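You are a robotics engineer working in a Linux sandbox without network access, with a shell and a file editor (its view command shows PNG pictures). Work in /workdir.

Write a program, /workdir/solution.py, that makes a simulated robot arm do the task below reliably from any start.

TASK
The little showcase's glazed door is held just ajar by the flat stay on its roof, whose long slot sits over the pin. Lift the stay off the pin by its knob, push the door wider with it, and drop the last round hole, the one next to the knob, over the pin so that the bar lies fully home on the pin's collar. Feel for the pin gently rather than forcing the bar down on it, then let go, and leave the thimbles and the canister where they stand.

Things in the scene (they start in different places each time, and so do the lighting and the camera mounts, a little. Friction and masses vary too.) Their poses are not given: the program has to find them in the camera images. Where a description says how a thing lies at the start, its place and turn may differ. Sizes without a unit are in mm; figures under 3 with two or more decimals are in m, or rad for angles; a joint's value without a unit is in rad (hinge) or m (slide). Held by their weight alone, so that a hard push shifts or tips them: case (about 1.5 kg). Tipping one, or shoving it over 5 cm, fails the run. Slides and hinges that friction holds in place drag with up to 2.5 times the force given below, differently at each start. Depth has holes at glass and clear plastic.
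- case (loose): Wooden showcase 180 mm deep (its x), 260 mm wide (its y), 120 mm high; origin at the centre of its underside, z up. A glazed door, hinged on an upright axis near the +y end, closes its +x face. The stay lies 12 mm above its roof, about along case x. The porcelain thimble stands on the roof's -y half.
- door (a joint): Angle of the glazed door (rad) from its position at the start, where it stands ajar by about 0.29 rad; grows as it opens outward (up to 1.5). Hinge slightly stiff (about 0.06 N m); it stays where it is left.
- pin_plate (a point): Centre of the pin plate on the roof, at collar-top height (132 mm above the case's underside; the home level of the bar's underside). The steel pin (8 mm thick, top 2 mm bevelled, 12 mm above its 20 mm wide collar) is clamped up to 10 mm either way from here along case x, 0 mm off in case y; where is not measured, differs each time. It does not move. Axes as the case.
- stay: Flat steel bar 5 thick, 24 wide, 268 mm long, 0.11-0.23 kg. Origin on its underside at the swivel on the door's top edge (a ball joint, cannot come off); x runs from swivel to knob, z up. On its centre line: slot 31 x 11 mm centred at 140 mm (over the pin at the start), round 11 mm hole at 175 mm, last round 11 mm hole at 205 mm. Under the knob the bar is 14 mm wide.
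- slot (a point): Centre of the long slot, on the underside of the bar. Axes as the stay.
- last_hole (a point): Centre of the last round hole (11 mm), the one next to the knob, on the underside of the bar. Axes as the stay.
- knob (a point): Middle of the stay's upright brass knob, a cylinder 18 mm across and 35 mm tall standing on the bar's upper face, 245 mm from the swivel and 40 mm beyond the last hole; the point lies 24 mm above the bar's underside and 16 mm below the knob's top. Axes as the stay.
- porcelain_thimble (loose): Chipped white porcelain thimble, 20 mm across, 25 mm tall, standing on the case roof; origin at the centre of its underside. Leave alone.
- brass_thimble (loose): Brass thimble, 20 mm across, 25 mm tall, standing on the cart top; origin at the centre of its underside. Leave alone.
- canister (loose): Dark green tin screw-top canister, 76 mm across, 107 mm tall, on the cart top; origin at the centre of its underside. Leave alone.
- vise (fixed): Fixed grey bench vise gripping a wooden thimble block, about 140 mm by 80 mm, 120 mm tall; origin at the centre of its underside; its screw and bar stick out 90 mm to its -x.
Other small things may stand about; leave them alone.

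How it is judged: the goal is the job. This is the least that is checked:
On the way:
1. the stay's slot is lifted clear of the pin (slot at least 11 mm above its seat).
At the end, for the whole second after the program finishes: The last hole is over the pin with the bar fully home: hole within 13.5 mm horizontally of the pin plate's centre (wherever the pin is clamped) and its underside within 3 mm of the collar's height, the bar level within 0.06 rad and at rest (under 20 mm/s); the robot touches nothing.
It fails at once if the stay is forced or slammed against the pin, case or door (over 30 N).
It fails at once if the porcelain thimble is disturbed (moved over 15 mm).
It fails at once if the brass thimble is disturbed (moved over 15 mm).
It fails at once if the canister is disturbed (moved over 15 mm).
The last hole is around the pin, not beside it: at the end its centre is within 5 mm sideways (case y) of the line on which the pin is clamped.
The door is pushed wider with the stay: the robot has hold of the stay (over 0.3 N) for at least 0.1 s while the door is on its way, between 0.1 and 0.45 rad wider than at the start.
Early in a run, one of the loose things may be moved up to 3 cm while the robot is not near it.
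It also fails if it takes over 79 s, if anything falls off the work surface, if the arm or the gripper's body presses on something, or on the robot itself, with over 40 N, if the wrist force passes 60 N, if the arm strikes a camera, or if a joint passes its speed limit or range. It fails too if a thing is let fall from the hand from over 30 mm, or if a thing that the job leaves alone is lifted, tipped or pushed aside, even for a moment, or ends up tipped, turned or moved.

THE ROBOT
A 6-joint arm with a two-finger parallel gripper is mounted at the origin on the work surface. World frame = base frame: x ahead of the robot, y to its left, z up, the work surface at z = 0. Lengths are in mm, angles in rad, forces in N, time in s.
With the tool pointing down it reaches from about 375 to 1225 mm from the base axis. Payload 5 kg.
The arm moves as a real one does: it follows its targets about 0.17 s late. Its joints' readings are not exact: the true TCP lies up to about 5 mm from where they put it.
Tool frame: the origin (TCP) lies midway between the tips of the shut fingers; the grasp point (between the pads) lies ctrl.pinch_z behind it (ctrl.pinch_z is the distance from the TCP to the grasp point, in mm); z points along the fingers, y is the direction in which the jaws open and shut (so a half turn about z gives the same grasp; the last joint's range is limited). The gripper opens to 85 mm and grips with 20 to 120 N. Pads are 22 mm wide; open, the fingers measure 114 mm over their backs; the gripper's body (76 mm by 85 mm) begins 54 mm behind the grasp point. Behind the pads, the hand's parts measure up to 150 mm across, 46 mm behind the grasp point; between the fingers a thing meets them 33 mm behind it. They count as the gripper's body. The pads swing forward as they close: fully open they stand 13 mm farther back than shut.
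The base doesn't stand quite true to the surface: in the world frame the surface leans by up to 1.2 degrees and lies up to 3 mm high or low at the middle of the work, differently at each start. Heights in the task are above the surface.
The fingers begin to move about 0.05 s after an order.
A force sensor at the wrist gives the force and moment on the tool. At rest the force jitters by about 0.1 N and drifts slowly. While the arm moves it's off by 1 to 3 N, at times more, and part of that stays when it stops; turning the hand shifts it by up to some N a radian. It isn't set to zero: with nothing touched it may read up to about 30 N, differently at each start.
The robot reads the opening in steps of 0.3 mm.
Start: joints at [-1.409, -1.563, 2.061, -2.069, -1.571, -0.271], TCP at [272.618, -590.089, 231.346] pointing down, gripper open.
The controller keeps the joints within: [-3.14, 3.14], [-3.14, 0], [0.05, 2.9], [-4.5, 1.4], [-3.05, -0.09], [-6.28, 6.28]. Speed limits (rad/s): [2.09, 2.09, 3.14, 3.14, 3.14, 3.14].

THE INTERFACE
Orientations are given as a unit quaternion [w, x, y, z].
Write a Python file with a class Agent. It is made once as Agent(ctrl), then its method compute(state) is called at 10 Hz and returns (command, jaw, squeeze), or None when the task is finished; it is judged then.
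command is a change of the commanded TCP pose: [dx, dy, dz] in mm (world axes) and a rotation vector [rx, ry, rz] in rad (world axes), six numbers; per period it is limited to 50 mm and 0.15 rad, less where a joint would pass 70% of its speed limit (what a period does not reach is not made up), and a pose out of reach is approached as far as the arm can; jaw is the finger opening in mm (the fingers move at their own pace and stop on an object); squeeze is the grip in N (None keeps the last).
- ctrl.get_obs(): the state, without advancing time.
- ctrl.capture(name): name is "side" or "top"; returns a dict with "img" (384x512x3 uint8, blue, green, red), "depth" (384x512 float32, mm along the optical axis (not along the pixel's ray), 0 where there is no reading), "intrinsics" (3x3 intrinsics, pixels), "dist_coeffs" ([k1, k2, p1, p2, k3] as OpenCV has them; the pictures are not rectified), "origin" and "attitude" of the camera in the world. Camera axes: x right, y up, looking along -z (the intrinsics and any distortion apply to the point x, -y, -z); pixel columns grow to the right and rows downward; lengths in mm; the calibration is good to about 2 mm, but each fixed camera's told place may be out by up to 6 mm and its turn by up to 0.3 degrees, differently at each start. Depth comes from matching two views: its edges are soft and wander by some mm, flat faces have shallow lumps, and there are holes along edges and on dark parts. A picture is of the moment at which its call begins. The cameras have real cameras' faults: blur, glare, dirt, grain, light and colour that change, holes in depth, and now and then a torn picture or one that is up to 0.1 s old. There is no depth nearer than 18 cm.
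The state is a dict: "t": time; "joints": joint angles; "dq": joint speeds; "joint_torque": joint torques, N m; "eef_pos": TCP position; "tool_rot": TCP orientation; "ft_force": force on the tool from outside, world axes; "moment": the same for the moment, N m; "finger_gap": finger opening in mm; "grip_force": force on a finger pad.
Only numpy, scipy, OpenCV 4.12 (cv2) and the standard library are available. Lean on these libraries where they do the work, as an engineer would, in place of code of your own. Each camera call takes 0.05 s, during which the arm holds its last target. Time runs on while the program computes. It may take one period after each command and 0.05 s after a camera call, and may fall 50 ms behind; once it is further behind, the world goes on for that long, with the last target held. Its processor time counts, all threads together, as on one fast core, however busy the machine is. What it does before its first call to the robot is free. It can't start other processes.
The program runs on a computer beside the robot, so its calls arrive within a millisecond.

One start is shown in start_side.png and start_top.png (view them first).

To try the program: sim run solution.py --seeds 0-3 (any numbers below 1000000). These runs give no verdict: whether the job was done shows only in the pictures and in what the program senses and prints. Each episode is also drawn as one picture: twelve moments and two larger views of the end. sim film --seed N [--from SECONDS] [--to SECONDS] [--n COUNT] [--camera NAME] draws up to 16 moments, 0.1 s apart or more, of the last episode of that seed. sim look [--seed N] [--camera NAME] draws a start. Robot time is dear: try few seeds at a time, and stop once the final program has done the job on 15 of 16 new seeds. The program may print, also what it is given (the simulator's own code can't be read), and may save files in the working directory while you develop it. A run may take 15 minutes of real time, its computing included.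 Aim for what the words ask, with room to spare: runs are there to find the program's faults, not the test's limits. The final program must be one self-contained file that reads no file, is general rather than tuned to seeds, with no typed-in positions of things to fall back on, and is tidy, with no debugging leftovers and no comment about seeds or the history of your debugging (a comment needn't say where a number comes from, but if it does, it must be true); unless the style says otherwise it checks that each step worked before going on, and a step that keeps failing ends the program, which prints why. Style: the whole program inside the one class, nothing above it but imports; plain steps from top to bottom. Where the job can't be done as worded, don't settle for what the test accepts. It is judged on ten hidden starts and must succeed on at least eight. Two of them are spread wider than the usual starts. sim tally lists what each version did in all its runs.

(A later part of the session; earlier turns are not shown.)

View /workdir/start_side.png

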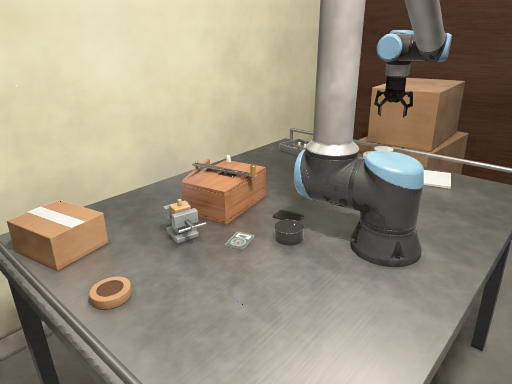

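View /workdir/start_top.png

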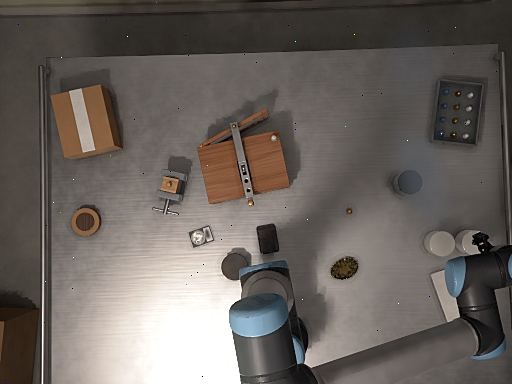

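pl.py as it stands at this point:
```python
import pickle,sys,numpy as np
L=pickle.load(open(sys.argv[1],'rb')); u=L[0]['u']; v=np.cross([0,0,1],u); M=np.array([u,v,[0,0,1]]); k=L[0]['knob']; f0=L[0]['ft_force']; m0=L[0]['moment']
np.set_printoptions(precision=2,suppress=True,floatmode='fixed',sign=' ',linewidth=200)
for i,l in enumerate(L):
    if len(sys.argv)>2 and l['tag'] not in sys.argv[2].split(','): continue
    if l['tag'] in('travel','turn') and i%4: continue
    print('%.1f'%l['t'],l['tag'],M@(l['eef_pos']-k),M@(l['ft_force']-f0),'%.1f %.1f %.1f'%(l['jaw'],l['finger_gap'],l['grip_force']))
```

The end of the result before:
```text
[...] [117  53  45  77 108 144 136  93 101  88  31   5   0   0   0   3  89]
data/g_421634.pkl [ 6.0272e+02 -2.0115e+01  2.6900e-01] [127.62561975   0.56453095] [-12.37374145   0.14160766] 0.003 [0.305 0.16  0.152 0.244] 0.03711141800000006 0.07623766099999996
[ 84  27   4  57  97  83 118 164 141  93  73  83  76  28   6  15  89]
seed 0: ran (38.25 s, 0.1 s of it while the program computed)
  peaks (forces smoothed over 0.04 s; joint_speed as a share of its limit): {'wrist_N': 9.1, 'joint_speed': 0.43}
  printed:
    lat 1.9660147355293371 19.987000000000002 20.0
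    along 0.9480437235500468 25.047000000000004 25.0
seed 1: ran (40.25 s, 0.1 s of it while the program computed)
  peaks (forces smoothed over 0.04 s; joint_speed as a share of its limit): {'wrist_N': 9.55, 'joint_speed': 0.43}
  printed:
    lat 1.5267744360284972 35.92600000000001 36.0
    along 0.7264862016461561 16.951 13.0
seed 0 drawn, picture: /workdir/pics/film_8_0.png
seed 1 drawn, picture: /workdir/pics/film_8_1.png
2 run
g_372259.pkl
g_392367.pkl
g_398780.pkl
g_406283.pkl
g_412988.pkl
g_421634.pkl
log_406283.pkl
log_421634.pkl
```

```bash
cd /workdir; python3 pl.py data/log_406283.pkl
```

```bash
cd /workdir; python3 pl.py data/log_421634.pkl
```

View /workdir/pics/film_8_1.png

```text
0.0 travel [-42.55 658.91  82.34] [ 0.00  0.00  0.00] 62.0 85.5 0.0
0.8 travel [-50.53 635.41  87.08] [ 1.64  2.10  0.41] 62.0 62.0 0.0
1.1 travel [-87.06 528.46 109.01] [-0.36  0.03 -0.25] 62.0 62.0 0.0
1.6 travel [-131.08  396.09  135.84] [ 0.56 -1.40  0.20] 62.0 62.0 0.0
1.9 travel [-153.68  325.22  150.10] [-0.76 -1.07 -0.24] 62.0 62.0 0.0
2.4 travel [-142.97  294.38  145.26] [-0.14  0.76 -0.51] 62.0 62.0 0.0
2.8 travel [-105.62  213.99  127.74] [-0.01 -0.84 -1.26] 62.0 62.0 0.0
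3.1 travel [-57.21 110.85 104.91] [ 0.21 -0.43 -0.72] 62.0 62.0 0.0
3.5 travel [-17.88  28.59  86.57] [ 0.19  0.21 -1.12] 62.0 62.0 0.0
4.0 travel [-3.93 -0.13 80.19] [ 0.82 -0.19 -0.27] 62.0 62.0 0.0
4.2 desc [-3.55 -0.97 80.02] [ 0.63 -0.19  0.01] 62.0 62.0 0.0
4.3 desc [-3.55 -0.98 79.97] [ 0.60  0.13 -0.00] 62.0 62.0 0.0
4.5 desc [-3.56 -0.99 79.49] [ 0.53 -0.22 -0.22] 62.0 62.0 0.0
4.5 desc [-3.58 -1.00 77.93] [ 0.36 -0.38  0.13] 62.0 62.0 0.0
4.7 desc [-3.60 -0.99 75.13] [ 0.37  0.06 -0.09] 62.0 62.0 0.0
4.8 desc [-3.61 -0.99 71.00] [ 0.45  0.80  0.52] 62.0 62.0 0.0
4.8 desc [-3.61 -0.99 65.67] [ 0.17  0.68 -0.23] 62.0 62.0 0.0
5.0 desc [-3.63 -0.99 59.36] [ 0.33 -0.20 -0.13] 62.0 62.0 0.0
5.0 desc [-3.63 -0.99 52.30] [ 0.40  0.37 -0.02] 62.0 62.0 0.0
5.2 desc [-3.63 -0.98 44.79] [ 1.62  0.93 -0.76] 62.0 62.0 0.0
5.2 desc [-3.62 -1.00 37.09] [ 0.20  1.39  0.12] 62.0 62.0 0.0
5.3 desc [-3.61 -0.99 29.50] [ 0.50 -0.22  0.60] 62.0 62.0 0.0
5.5 desc [-3.57 -0.99 22.29] [ 0.68  0.37  0.17] 62.0 62.0 0.0
5.5 desc [-3.56 -0.99 15.80] [ 0.53 -0.16  0.64] 62.0 62.0 0.0
5.7 desc [-3.53 -0.99 10.22] [ 1.03  0.19  0.15] 62.0 62.0 0.0
5.8 desc [-3.51 -0.98  5.80] [ 0.13  0.32 -0.03] 62.0 62.0 0.0
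5.8 lat [-3.48 -0.99  2.67] [ 0.37 -0.03 -0.50] 62.0 62.0 0.0
6.0 lat [-3.47 -0.99  0.99] [-0.06  0.11 -0.17] 62.0 62.0 0.0
6.0 lat [-3.50 -0.98  0.29] [ 0.49  0.13 -0.10] 62.0 62.0 0.0
6.2 lat [-3.51 -1.00  0.09] [ 0.30 -0.06 -0.31] 62.0 62.0 0.0
6.2 lat [-3.53 -0.99  0.03] [ 0.53 -0.10 -0.19] 62.0 62.0 0.0
6.3 lat [-3.54 -0.99  0.02] [ 0.40 -0.19 -0.07] 62.0 62.0 0.0
6.5 lat [-3.53 -0.99  0.01] [ 0.50 -0.12 -0.26] 61.0 62.0 0.0
6.5 lat [-3.53 -0.99  0.01] [ 0.37 -0.04 -0.22] 60.0 61.0 0.0
6.7 lat [-3.53 -0.99  0.01] [ 0.48 -0.03 -0.42] 59.0 60.0 0.0
6.8 lat [-3.52 -0.99  0.00] [ 0.30 -0.29  0.02] 58.0 58.9 0.0
6.8 lat [-3.53 -0.99  0.00] [ 0.24 -0.12 -0.10] 57.0 57.9 0.0
7.0 lat [-3.54 -0.99  0.02] [ 0.50 -0.20 -0.13] 56.0 56.9 0.0
7.0 lat [-3.53 -0.99  0.00] [ 0.31 -0.02 -0.18] 55.0 55.9 0.0
7.2 lat [-3.53 -0.99  0.01] [ 0.53 -0.02 -0.45] 54.0 55.2 0.0
7.2 lat [-3.53 -0.99  0.00] [ 0.51 -0.04 -0.39] 53.0 54.1 0.0
7.3 lat [-3.54 -0.99  0.01] [ 0.38 -0.43 -0.08] 52.0 53.1 0.0
7.5 lat [-3.53 -0.98  0.00] [ 0.24 -0.07 -0.15] 51.0 52.1 0.0
7.5 lat [-3.53 -0.99  0.01] [ 0.50 -0.10 -0.10] 50.0 51.1 0.0
7.7 lat [-3.53 -0.99  0.01] [ 0.36 -0.02 -0.20] 49.0 50.1 0.0
7.8 lat [-3.53 -0.98  0.01] [ 0.51 -0.13 -0.45] 48.0 49.1 0.0
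7.8 lat [-3.53 -1.00  0.01] [ 0.47 -0.03 -0.42] 47.0 48.1 0.0
8.0 lat [-3.52 -0.99 -0.00] [ 0.32 -0.24 -0.33] 46.0 47.1 0.0
8.1 lat [-3.54 -0.98  0.01] [ 0.39 -0.37 -0.43] 45.0 46.0 0.0
8.2 lat [-3.53 -0.99  0.01] [ 0.42 -0.34 -0.22] 44.0 45.0 0.0
8.2 lat [-3.52 -0.98 -0.00] [ 0.33 -0.05 -0.05] 43.0 44.0 0.0
8.3 lat [-3.53 -0.99  0.01] [ 0.48 -0.04 -0.01] 42.0 43.0 0.0
8.4 lat [-3.53 -0.99 -0.00] [ 0.35 -0.32 -0.06] 41.0 42.0 0.0
8.6 lat [-3.54 -0.99  0.02] [ 0.56 -0.12 -0.37] 40.0 41.0 0.0
8.7 lat [-3.53 -0.98  0.00] [ 0.27 -0.04 -0.37] 39.0 40.0 0.0
8.8 lat [-3.52 -0.99 -0.00] [ 0.47 -0.08 -0.45] 38.0 39.0 0.0
8.8 lat [-3.54 -0.98  0.00] [ 0.30 -0.18 -0.34] 37.0 38.0 0.0
8.9 lat [-3.53 -0.99  0.00] [ 0.59 -0.22 -0.18] 36.0 36.9 0.0
9.1 lat [-3.54 -0.99  0.01] [ 0.37 -0.01 -0.38] 35.0 35.9 0.0
9.2 lat [-3.54 -0.99  0.01] [ 0.37 -0.06 -0.29] 34.0 34.9 0.0
9.2 lat [-3.52 -0.99  0.00] [ 0.49 -0.16 -0.17] 33.0 34.2 0.0
9.3 lat [-3.54 -0.99  0.01] [ 0.27 -0.08 -0.33] 32.0 33.1 0.0
9.4 lat [-3.54 -0.99  0.01] [ 0.39 -0.14 -0.37] 31.0 32.1 0.0
9.6 lat [-3.53 -0.99  0.01] [ 0.41 -0.13 -0.19] 30.0 31.1 0.0
9.7 lat [-3.54 -0.99  0.01] [ 0.42  0.10 -0.13] 29.0 30.1 0.0
9.8 lat [-3.54 -0.99  0.02] [ 0.54  0.12 -0.25] 28.0 29.1 0.0
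9.8 lat [-3.53 -0.99  0.00] [ 0.27 -0.19 -0.08] 27.0 28.1 0.0
9.9 lat [-3.55 -0.98  0.02] [ 0.46  0.28  0.18] 26.0 27.1 0.2
10.1 lat [-3.54 -0.97  0.02] [ 0.45  0.24 -0.30] 25.0 26.1 0.1
10.2 lat [-3.54 -0.97  0.01] [ 0.41  0.17 -0.21] 24.0 25.0 0.1
10.2 lat [-3.54 -0.97  0.02] [ 0.62  0.26  0.10] 23.0 24.0 0.1
10.3 lat [-3.55 -0.98  0.01] [ 0.40  0.26 -0.14] 22.0 23.0 0.1
10.4 lat [-3.56 -0.97  0.03] [ 0.48  0.13 -0.18] 21.0 22.0 0.1
10.6 lat [-3.55 -0.98  0.02] [ 0.63  0.50  0.42] 20.0 21.0 0.4
10.7 lat [-3.55 -0.93  0.04] [ 1.41  1.83  1.63] 20.0 20.0 1.0
10.8 lat [-3.55 -0.91  0.04] [ 1.72  1.79  1.37] 20.0 20.0 0.9
10.8 lat [-3.56 -0.91  0.05] [ 1.49  1.79  1.34] 20.0 20.0 0.9
10.9 lat [-3.55 -0.92  0.05] [ 1.47  1.82  1.45] 20.0 20.0 0.9
11.1 lat [-3.56 -0.91  0.05] [ 1.45  1.81  1.42] 62.0 20.0 0.9
11.2 lat [-3.54 -0.96  0.02] [ 0.52 -0.05 -0.31] 62.0 26.1 0.0
11.2 lat [-3.53 -0.99  0.02] [ 0.44  0.08 -0.16] 62.0 40.7 0.0
11.3 lat [-3.53 -0.98  0.00] [ 0.50 -0.02 -0.20] 62.0 55.7 0.0
11.6 turn [-3.54 -0.99  0.01] [ 0.33 -0.24 -0.14] 62.0 62.0 0.0
11.9 turn [-3.54 -0.89  0.01] [-0.84  0.10 -0.48] 62.0 62.0 0.0
12.3 turn [-3.55 -0.64  0.02] [ 0.00 -0.81 -0.27] 62.0 62.0 0.0
12.8 turn [-3.52 -0.29  0.00] [ 0.94  0.40  0.83] 62.0 62.0 0.0
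13.2 turn [-3.53 -0.05  0.00] [-0.77  0.06 -0.19] 62.0 62.0 0.0
13.2 along [-3.54 -0.02  0.02] [-0.03  0.04 -0.20] 62.0 62.0 0.0
13.3 along [-3.53 -0.01  0.01] [-0.08  0.16  0.30] 62.0 62.0 0.0
13.4 along [-3.54 -0.00  0.02] [ 0.56 -0.19  0.33] 62.0 62.0 0.0
13.6 along [-3.54  0.00  0.01] [ 0.39 -0.15 -0.01] 62.0 62.0 0.0
13.7 along [-3.52  0.01  0.00] [ 0.34 -0.17 -0.06] 62.0 62.0 0.0
13.8 along [-3.53  0.01  0.01] [ 0.44  0.08  0.05] 62.0 62.0 0.0
13.8 along [-3.54  0.01  0.01] [ 0.18 -0.03 -0.04] 61.0 62.0 0.0
13.9 along [-3.53  0.01  0.01] [ 0.41 -0.09  0.07] 60.0 61.0 0.0
14.1 along [-3.52  0.00  0.00] [ 0.46 -0.02 -0.04] 59.0 60.0 0.0
14.2 along [-3.54  0.01  0.01] [ 0.37 -0.15  0.05] 58.0 58.9 0.0
14.2 along [-3.53  0.01  0.01] [ 0.33  0.00  0.18] 57.0 57.9 0.0
14.3 along [-3.52  0.00  0.00] [ 0.22  0.10  0.12] 56.0 56.9 0.0
14.4 along [-3.53  0.00  0.01] [ 0.37  0.11  0.06] 55.0 55.9 0.0
14.6 along [-3.54  0.01  0.02] [ 0.35 -0.00  0.07] 54.0 55.2 0.0
14.7 along [-3.53  0.00  0.01] [ 0.26  0.05 -0.04] 53.0 54.1 0.0
14.8 along [-3.53  0.00  0.01] [ 0.33  0.17  0.03] 52.0 53.1 0.0
14.8 along [-3.54  0.01  0.01] [ 0.18  0.20  0.11] 51.0 52.1 0.0
14.9 along [-3.53  0.00  0.00] [ 0.35  0.04 -0.14] 50.0 51.1 0.0
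15.1 along [-3.54  0.00  0.01] [ 0.16  0.07  0.14] 49.0 50.1 0.0
15.2 along [-3.54  0.00  0.02] [ 0.54  0.12 -0.06] 48.0 49.1 0.0
15.2 along [-3.53  0.01 -0.00] [ 0.32 -0.03  0.22] 47.0 48.1 0.0
15.3 along [-3.53  0.01  0.00] [ 0.24  0.23  0.22] 46.0 47.1 0.0
15.4 along [-3.54  0.01  0.01] [ 0.17 -0.10  0.06] 45.0 46.0 0.0
15.6 along [-3.52  0.01 -0.00] [ 0.21  0.24 -0.11] 44.0 45.0 0.0
15.7 along [-3.53  0.01  0.00] [ 0.10  0.21 -0.03] 43.0 44.0 0.0
15.8 along [-3.54  0.01  0.01] [ 0.12  0.14 -0.16] 42.0 43.0 0.0
15.8 along [-3.54  0.01  0.01] [ 0.28 -0.06  0.17] 41.0 42.0 0.0
15.9 along [-3.54  0.01  0.01] [ 0.19 -0.08  0.04] 40.0 41.0 0.0
16.1 along [-3.54  0.01  0.01] [ 0.41  0.10 -0.06] 39.0 40.0 0.0
16.1 along [-3.53  0.01  0.01] [ 0.25  0.14 -0.01] 38.0 39.0 0.0
16.2 along [-3.52  0.00  0.01] [ 0.18  0.03 -0.07] 37.0 38.0 0.0
16.4 along [-3.54  0.01  0.01] [ 0.23 -0.05  0.07] 36.0 36.9 0.0
16.4 along [-3.54  0.01  0.01] [ 0.26  0.01 -0.07] 35.0 35.9 0.0
16.6 along [-3.54  0.01  0.01] [ 0.41 -0.15  0.11] 34.0 34.9 0.0
16.6 along [-3.54  0.01  0.01] [ 0.29  0.04  0.10] 33.0 34.2 0.0
16.8 along [-3.53 -0.00  0.00] [ 0.42 -0.11  0.03] 32.0 33.1 0.0
16.9 along [-3.54  0.01  0.02] [ 0.36 -0.14  0.15] 31.0 32.1 0.0
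16.9 along [-3.54  0.01  0.02] [ 0.16  0.04  0.10] 30.0 31.1 0.0
17.1 along [-3.53  0.00  0.01] [ 0.15  0.13  0.02] 29.0 30.1 0.0
17.1 along [-3.53  0.01  0.00] [ 0.39  0.34 -0.06] 28.0 29.1 0.0
17.2 along [-3.54  0.01  0.02] [ 0.63 -0.00  0.02] 27.0 28.1 0.0
17.4 along [-3.53  0.01  0.01] [ 0.15  0.03 -0.06] 26.0 27.1 0.0
17.4 along [-3.54  0.01  0.01] [ 0.33  0.01  0.22] 25.0 26.1 0.0
17.6 along [-3.48  0.00 -0.02] [ 1.27  0.04  0.89] 25.0 25.0 0.6
17.6 along [-3.47  0.01 -0.03] [ 1.71  0.29  0.84] 25.0 25.0 0.7
17.8 along [-3.48  0.01 -0.01] [ 1.69  0.13  0.84] 25.0 25.0 0.7
17.9 along [-3.47  0.01 -0.02] [ 1.83  0.08  0.62] 25.0 25.0 0.7
17.9 along [-3.47  0.00 -0.02] [ 1.79  0.11  0.89] 50.0 25.0 0.7
18.1 along [-3.50  0.00 -0.01] [ 0.18  0.05  0.10] 50.0 30.9 0.0
18.1 along [-3.53  0.01  0.00] [ 0.05 -0.00  0.11] 50.0 45.8 0.0
18.2 along [-3.53  0.00  0.00] [ 0.30  0.10  0.12] 50.0 50.1 0.0
18.4 turn [-3.53  0.01  0.00] [ 0.22  0.04 -0.18] 50.0 50.1 0.0
18.8 turn [-3.35  0.00 -0.00] [-0.14  0.21  0.18] 50.0 50.1 0.0
19.1 turn [-2.54 -0.00  0.01] [ 0.10  0.73  0.20] 50.0 50.1 0.0
19.6 turn [-1.35  0.00  0.01] [ 0.18 -0.01 -0.66] 50.0 50.1 0.0
19.9 turn [-0.36  0.00 -0.01] [ 0.53  0.81  0.23] 50.0 50.1 0.0
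20.4 turn [-0.02  0.00  0.01] [ 0.45  0.26 -0.20] 30.0 30.6 0.0
20.8 grip [-0.02  0.01  0.01] [-0.03  0.23 -0.06] 28.5 30.1 0.0
20.9 grip [-0.01  0.01  0.01] [ 0.16  0.35 -0.07] 27.0 28.6 0.0
20.9 grip [ 0.00  0.00  0.01] [ 0.10  0.02 -0.05] 25.5 27.1 0.0
21.1 grip [-0.01  0.01  0.01] [ 0.08  0.23 -0.11] 24.0 25.6 0.0
21.1 grip [-0.00  0.01  0.00] [ 0.07  0.03 -0.30] 22.5 24.0 0.0
21.2 grip [-0.02  0.01  0.02] [ 0.11  0.21 -0.36] 21.0 22.5 0.0
21.4 grip [-0.01  0.01  0.00] [ 0.10  0.34 -0.27] 19.5 21.0 0.0
21.4 grip [-0.01  0.01  0.01] [-0.00  0.62  0.06] 18.0 19.5 0.2
21.6 grip [-0.03  0.07  0.03] [ 1.77  2.13  1.37] 16.5 18.0 1.1
21.6 grip [-0.02  0.10  0.05] [ 2.65  2.20  3.00] 15.0 17.2 19.7
21.8 grip [-0.02  0.10  0.06] [ 2.64  2.13  2.57] 13.5 17.2 19.7
21.9 grip [-0.02  0.10  0.07] [ 2.33  2.43  2.75] 12.0 17.2 19.7
21.9 grip [-0.02  0.10  0.07] [ 2.55  2.56  2.64] 10.5 17.2 19.7
22.1 grip [-0.02  0.11  0.06] [ 2.51  2.45  2.82] 9.0 17.2 19.7
22.1 grip [-0.04  0.11  0.07] [ 2.74  2.35  2.64] 0.0 17.2 19.7
22.2 grip [-0.02  0.10  0.06] [ 2.50  2.57  2.56] 0.0 17.2 19.7
22.4 grip [-0.03  0.10  0.07] [ 2.55  2.17  2.64] 0.0 17.2 19.7
22.4 grip [-0.03  0.10  0.07] [ 2.44  2.42  2.76] 0.0 17.2 19.7
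22.6 grip [-0.03  0.10  0.07] [ 2.51  2.49  2.45] 0.0 17.2 19.7
22.6 grip [-0.03  0.09  0.07] [ 2.43  2.54  2.82] 0.0 17.2 19.7
22.8 grip [-0.03  0.10  0.07] [ 2.37  2.29  2.58] 0.0 17.2 19.7
22.9 grip [-0.02  0.11  0.06] [ 2.38  2.27  2.63] 0.0 17.2 19.7
22.9 up [-0.02  0.10  0.07] [ 2.44  2.35  2.73] 0.0 17.2 19.7
23.1 up [-0.02  0.10  0.09] [ 2.20  2.44  2.35] 0.0 17.2 19.7
23.1 up [-0.02  0.10  0.31] [-0.54  1.99 -1.19] 0.0 17.2 19.5
23.2 up [ 0.06  0.09  0.94] [-0.47  1.79 -2.05] 0.0 17.2 19.5
23.4 up [ 0.06  0.09  2.12] [-0.58  1.41 -2.22] 0.0 17.2 19.5
23.4 up [ 0.07  0.09  3.47] [-0.16  1.61 -2.13] 0.0 17.2 19.5
23.6 up [ 0.07  0.08  4.68] [-0.66  1.32 -2.06] 0.0 17.2 19.6
23.6 up [ 0.08  0.08  5.44] [-0.44  2.09 -2.44] 0.0 17.2 19.6
23.8 up [ 0.07  0.08  5.75] [-0.29  1.70 -2.43] 0.0 17.2 19.6
23.9 up [ 0.08  0.08  5.84] [-0.67  1.64 -2.51] 0.0 17.2 19.6
23.9 up [ 0.07  0.08  5.89] [-0.81  1.65 -2.56] 0.0 17.2 19.6
24.1 up [ 0.09  0.07  5.88] [-0.73  1.63 -2.63] 0.0 17.2 19.6
24.1 up [ 0.09  0.08  5.88] [-0.75  1.74 -2.29] 0.0 17.2 19.6
24.2 up [ 0.08  0.07  5.89] [-0.72  1.61 -2.42] 0.0 17.2 19.6
24.4 push [ 0.09  0.08  5.88] [-0.75  1.57 -2.64] 0.0 17.2 19.6
24.4 push [ 0.09  0.08  5.87] [-0.24  1.78 -2.54] 0.0 17.2 19.6
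24.6 push [ 0.04  0.08  5.79] [ 1.74  1.67 -1.89] 0.0 17.2 19.6
24.6 push [-0.13  0.07  5.74] [ 2.81  1.77 -1.63] 0.0 17.2 19.6
24.8 push [-0.38  0.08  5.71] [ 3.13  2.07 -1.76] 0.0 17.2 19.6
24.9 push [-0.68  0.08  5.70] [ 2.81  1.88 -1.89] 0.0 17.2 19.6
24.9 push [-0.97  0.08  5.70] [ 2.62  1.70 -1.88] 0.0 17.2 19.6
25.1 push [-1.28  0.09  5.71] [ 2.53  1.83 -1.86] 0.0 17.2 19.6
25.1 push [-1.58  0.08  5.71] [ 2.77  1.94 -1.96] 0.0 17.2 19.6
25.2 push [-1.86  0.07  5.70] [ 2.50  2.05 -1.88] 0.0 17.2 19.6
25.4 push [-2.17  0.07  5.70] [ 3.06  1.81 -1.85] 0.0 17.2 19.6
25.4 push [-2.47  0.08  5.71] [ 2.56  1.45 -1.81] 0.0 17.2 19.6
25.6 push [-2.77  0.07  5.71] [ 2.63  2.03 -1.73] 0.0 17.2 19.6
25.6 push [-3.08  0.07  5.71] [ 2.63  1.78 -1.60] 0.0 17.2 19.6
25.8 push [-3.38  0.07  5.71] [ 2.77  1.76 -1.20] 0.0 17.2 19.6
25.9 push [-3.67  0.06  5.70] [ 2.67  1.63 -1.41] 0.0 17.2 19.6
25.9 push [-3.97  0.06  5.70] [ 2.61  1.40 -1.27] 0.0 17.2 19.6
26.1 push [-4.27  0.07  5.71] [ 2.78  1.73 -1.13] 0.0 17.2 19.6
26.1 push [-4.57  0.06  5.71] [ 2.54  1.87 -1.42] 0.0 17.2 19.6
26.2 push [-4.88  0.05  5.71] [ 2.50  1.57 -1.37] 0.0 17.2 19.6
26.4 push [-5.18  0.06  5.71] [ 2.50  1.65 -1.58] 0.0 17.2 19.6
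26.4 push [-5.48  0.05  5.71] [ 2.68  1.75 -1.65] 0.0 17.2 19.6
26.6 push [-5.77  0.06  5.70] [ 2.65  1.82 -1.85] 0.0 17.2 19.6
26.6 push [-6.08  0.06  5.71] [ 2.69  1.72 -1.69] 0.0 17.2 19.6
26.8 push [-6.38  0.07  5.70] [ 2.65  1.80 -1.77] 0.0 17.2 19.6
26.9 push [-6.67  0.06  5.70] [ 3.10  1.78 -1.66] 0.0 17.2 19.6
26.9 push [-6.98  0.05  5.71] [ 2.77  1.88 -1.82] 0.0 17.2 19.6
27.1 push [-7.28  0.06  5.71] [ 2.78  1.71 -1.69] 0.0 17.2 19.6
27.1 push [-7.58  0.06  5.71] [ 2.46  1.58 -1.74] 0.0 17.2 19.6
27.2 push [-7.89  0.05  5.72] [ 2.36  1.49 -2.06] 0.0 17.2 19.6
27.4 push [-8.17  0.06  5.71] [ 2.37  1.40 -2.08] 0.0 17.2 19.6
27.4 push [-8.47  0.05  5.71] [ 2.49  1.34 -1.66] 0.0 17.2 19.6
27.6 push [-8.78  0.05  5.72] [ 2.64  1.16 -1.75] 0.0 17.2 19.6
27.6 push [-9.07  0.06  5.70] [ 2.63  1.24 -1.71] 0.0 17.2 19.6
27.8 push [-9.37  0.05  5.70] [ 2.73  1.30 -1.70] 0.0 17.2 19.6
27.9 push [-9.67  0.06  5.70] [ 3.09  1.27 -1.68] 0.0 17.2 19.6
27.9 push [-9.97  0.05  5.71] [ 2.71  1.38 -1.48] 0.0 17.2 19.6
28.1 push [-10.27   0.05   5.70] [ 2.98  1.21 -1.43] 0.0 17.2 19.6
28.1 push [-10.57   0.05   5.71] [ 2.61  1.08 -2.07] 0.0 17.2 19.6
28.2 push [-10.88   0.05   5.71] [ 2.84  1.21 -1.94] 0.0 17.2 19.6
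28.4 push [-11.16   0.03   5.71] [ 2.83  1.18 -1.72] 0.0 17.2 19.6
28.4 push [-11.47   0.04   5.71] [ 2.91  0.98 -1.66] 0.0 17.2 19.6
28.6 push [-11.77   0.04   5.70] [ 2.55  1.01 -1.87] 0.0 17.2 19.6
28.6 push [-12.07   0.04   5.71] [ 2.15  1.01 -1.63] 0.0 17.2 19.6
28.8 push [-12.36   0.04   5.70] [ 2.77  0.90 -1.71] 0.0 17.2 19.6
28.9 push [-12.67   0.04   5.71] [ 2.53  0.66 -1.80] 0.0 17.2 19.6
28.9 push [-12.97   0.04   5.71] [ 2.57  0.63 -1.63] 0.0 17.2 19.6
29.1 push [-13.26   0.03   5.71] [ 2.93  0.68 -1.57] 0.0 17.2 19.6
29.1 push [-13.57   0.03   5.71] [ 2.42  1.03 -1.67] 0.0 17.2 19.6
29.2 push [-13.87   0.04   5.71] [ 2.96  0.85 -1.67] 0.0 17.2 19.6
29.4 push [-14.18   0.03   5.72] [ 2.58  0.70 -1.22] 0.0 17.2 19.6
29.4 push [-14.47   0.03   5.70] [ 2.82  0.78 -1.73] 0.0 17.2 19.6
29.6 push [-14.73   0.01   5.68] [ 3.74  0.47 -1.63] 0.0 17.2 19.6
29.6 push [-14.97   0.00   5.64] [ 4.26  0.05 -1.71] 0.0 17.2 19.6
29.8 push [-15.21  -0.02   5.62] [ 4.43 -0.56 -1.31] 0.0 17.2 19.7
29.9 push [-15.34  -0.02   5.61] [ 4.47 -0.67 -1.45] 0.0 17.2 19.7
29.9 push [-15.37  -0.02   5.60] [ 4.77 -0.38 -1.41] 0.0 17.2 19.7
30.1 push [-15.39  -0.03   5.60] [ 4.73 -0.73 -1.36] 0.0 17.2 19.7
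30.1 push [-15.40  -0.03   5.61] [ 4.77 -0.22 -1.17] 0.0 17.2 19.7
30.2 back [-15.39  -0.03   5.59] [ 4.80 -0.41 -1.38] 0.0 17.2 19.7
30.4 back [-15.37  -0.03   5.60] [ 4.17 -0.57 -1.67] 0.0 17.2 19.7
30.4 back [-15.33  -0.03   5.67] [ 1.95 -0.33 -2.26] 0.0 17.2 19.6
30.6 back [-15.23  -0.01   5.77] [ 0.39  0.09 -2.33] 0.0 17.2 19.6
30.6 back [-15.07  -0.01   5.86] [-0.54 -0.51 -2.11] 0.0 17.2 19.6
30.8 back [-14.82  -0.02   5.90] [-0.17 -0.56 -1.97] 0.0 17.2 19.6
30.9 back [-14.53  -0.01   5.90] [-0.68 -0.72 -1.90] 0.0 17.2 19.6
30.9 back [-14.24  -0.01   5.90] [-0.33 -0.30 -1.53] 0.0 17.2 19.6
31.1 back [-13.94  -0.02   5.89] [-0.41 -0.46 -2.05] 0.0 17.2 19.6
31.1 back [-13.65  -0.02   5.91] [-0.61 -0.25 -1.71] 0.0 17.2 19.6
31.2 back [-13.35  -0.01   5.89] [-0.93 -0.44 -2.34] 0.0 17.2 19.6
31.4 back [-13.06  -0.00   5.90] [-0.77 -0.33 -2.07] 0.0 17.2 19.6
31.4 back [-12.76  -0.01   5.90] [-0.82 -0.22 -1.84] 0.0 17.2 19.6
31.6 back [-12.47  -0.01   5.90] [-0.77 -0.20 -1.81] 0.0 17.2 19.6
31.6 back [-12.19   0.00   5.91] [-0.71 -0.06 -1.93] 0.0 17.2 19.6
31.8 back [-11.88   0.00   5.89] [-0.46 -0.41 -1.95] 0.0 17.2 19.6
31.9 back [-11.58   0.00   5.89] [-0.57 -0.56 -1.77] 0.0 17.2 19.6
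31.9 back [-11.29  -0.01   5.90] [-0.48 -0.23 -1.98] 0.0 17.2 19.6
32.0 back [-11.02  -0.00   5.90] [-0.71 -0.17 -1.87] 0.0 17.2 19.6
32.1 back [-10.88   0.01   5.90] [-0.92 -0.19 -1.68] 0.0 17.2 19.6
32.2 back [-10.84   0.01   5.91] [-0.95 -0.20 -2.01] 0.0 17.2 19.6
32.4 back [-10.82   0.01   5.90] [-0.47 -0.21 -2.03] 0.0 17.2 19.6
32.5 back [-10.82   0.01   5.90] [-0.91 -0.13 -2.09] 0.0 17.2 19.6
32.5 down [-10.82   0.00   5.90] [-0.85 -0.08 -1.96] 0.0 17.2 19.6
32.6 down [-10.81   0.00   5.88] [-0.81 -0.05 -1.75] 0.0 17.2 19.6
32.8 down [-10.81  -0.00   5.78] [-0.66 -0.19 -1.55] 0.0 17.2 19.6
32.9 down [-10.79   0.00   5.59] [ 0.23  0.13 -1.62] 0.0 17.2 19.6
33.0 down [-10.76   0.00   5.38] [ 0.18 -0.15 -1.71] 0.0 17.2 19.6
33.0 down [-10.75   0.00   5.18] [ 0.65 -0.25 -1.24] 0.0 17.2 19.6
33.1 down [-10.72   0.00   4.95] [ 0.76 -0.35 -1.27] 0.0 17.2 19.6
33.2 down [-10.69  -0.01   4.74] [ 1.11 -0.34 -1.19] 0.0 17.2 19.6
33.4 down [-10.67  -0.00   4.52] [ 1.07 -0.23 -1.24] 0.0 17.2 19.6
33.5 down [-10.66  -0.01   4.32] [ 1.74 -0.44 -1.15] 0.0 17.2 19.6
33.5 down [-10.65  -0.01   4.11] [ 1.57 -0.29 -1.34] 0.0 17.2 19.6
33.6 down [-10.66   0.00   3.91] [ 1.56 -0.40 -1.23] 0.0 17.2 19.6
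33.8 down [-10.66  -0.00   3.72] [ 1.46 -0.15 -1.43] 0.0 17.2 19.6
33.9 down [-10.66  -0.01   3.52] [ 1.57 -0.07 -1.21] 0.0 17.2 19.6
34.0 down [-10.66  -0.01   3.31] [ 1.69 -0.10 -1.06] 0.0 17.2 19.6
34.0 down [-10.67  -0.00   3.12] [ 1.69 -0.09 -1.17] 0.0 17.2 19.6
34.1 down [-10.66  -0.01   2.92] [ 1.32 -0.28 -1.11] 0.0 17.2 19.6
34.2 down [-10.67  -0.01   2.73] [ 1.72  0.08 -1.06] 0.0 17.2 19.6
34.4 down [-10.68  -0.02   2.54] [ 1.27 -0.20 -1.16] 0.0 17.2 19.6
34.5 down [-10.68  -0.01   2.34] [ 1.60  0.10 -1.19] 0.0 17.2 19.7
34.5 down [-10.67  -0.01   2.13] [ 1.61 -0.05 -0.92] 0.0 17.2 19.7
34.6 down [-10.67  -0.02   1.93] [ 1.48 -0.09 -0.74] 0.0 17.2 19.7
34.8 down [-10.68  -0.01   1.74] [ 1.44 -0.29 -0.84] 0.0 17.2 19.7
34.9 down [-10.69  -0.00   1.54] [ 1.46 -0.30 -0.99] 0.0 17.2 19.7
35.0 down [-10.68  -0.01   1.34] [ 1.38 -0.06 -0.94] 0.0 17.2 19.7
35.0 down [-10.69  -0.01   1.15] [ 1.46 -0.17 -1.14] 0.0 17.2 19.7
35.1 down [-10.70  -0.00   0.95] [ 1.35 -0.12 -1.18] 0.0 17.2 19.7
35.2 down [-10.70  -0.01   0.76] [ 1.70 -0.05 -0.62] 0.0 17.2 19.7
35.4 down [-10.70  -0.01   0.55] [ 1.51 -0.13 -0.65] 0.0 17.2 19.7
35.5 down [-10.70  -0.02   0.36] [ 1.72 -0.05 -0.95] 0.0 17.2 19.7
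35.5 down [-10.75  -0.01   0.21] [ 2.25  0.11  0.91] 0.0 17.2 19.8
35.6 down [-10.82  -0.00   0.10] [ 2.79  0.26  2.59] 0.0 17.2 20.0
35.8 down [-10.94  -0.02   0.02] [ 3.18  0.23  4.38] 0.0 17.2 20.2
35.9 down [-11.02  -0.02  -0.07] [ 4.06  0.32  6.72] 0.0 17.2 20.3
36.0 down [-11.07  -0.02  -0.10] [ 4.92  0.21  8.02] 0.0 17.2 20.4
36.0 down [-11.08  -0.02  -0.11] [ 4.81  0.52  8.05] 0.0 17.2 20.4
36.1 down [-11.09  -0.02  -0.11] [ 4.67  0.43  8.19] 0.0 17.2 20.4
36.2 down [-11.10  -0.02  -0.11] [ 4.63  0.35  8.26] 0.0 17.2 20.4
36.4 down [-11.08  -0.01  -0.11] [ 4.74  0.54  8.18] 40.0 17.2 20.4
36.5 down [-11.02  -0.01  -0.22] [ 0.61  0.40  0.22] 40.0 23.0 0.0
36.5 down [-10.91  -0.00  -0.38] [ 0.53 -0.01  0.35] 40.0 38.0 0.0
36.6 down [-10.91  -0.00  -0.38] [ 0.62  0.15  0.10] 40.0 40.0 0.0
36.8 down [-10.91   0.00  -0.39] [ 0.63  0.33  0.28] 40.0 40.0 0.0
36.9 down [-10.91   0.00  -0.38] [ 0.71  0.14  0.41] 40.0 40.0 0.0
37.0 down [-10.92   0.01  -0.38] [ 0.38 -0.11  0.46] 40.0 40.0 0.0
```

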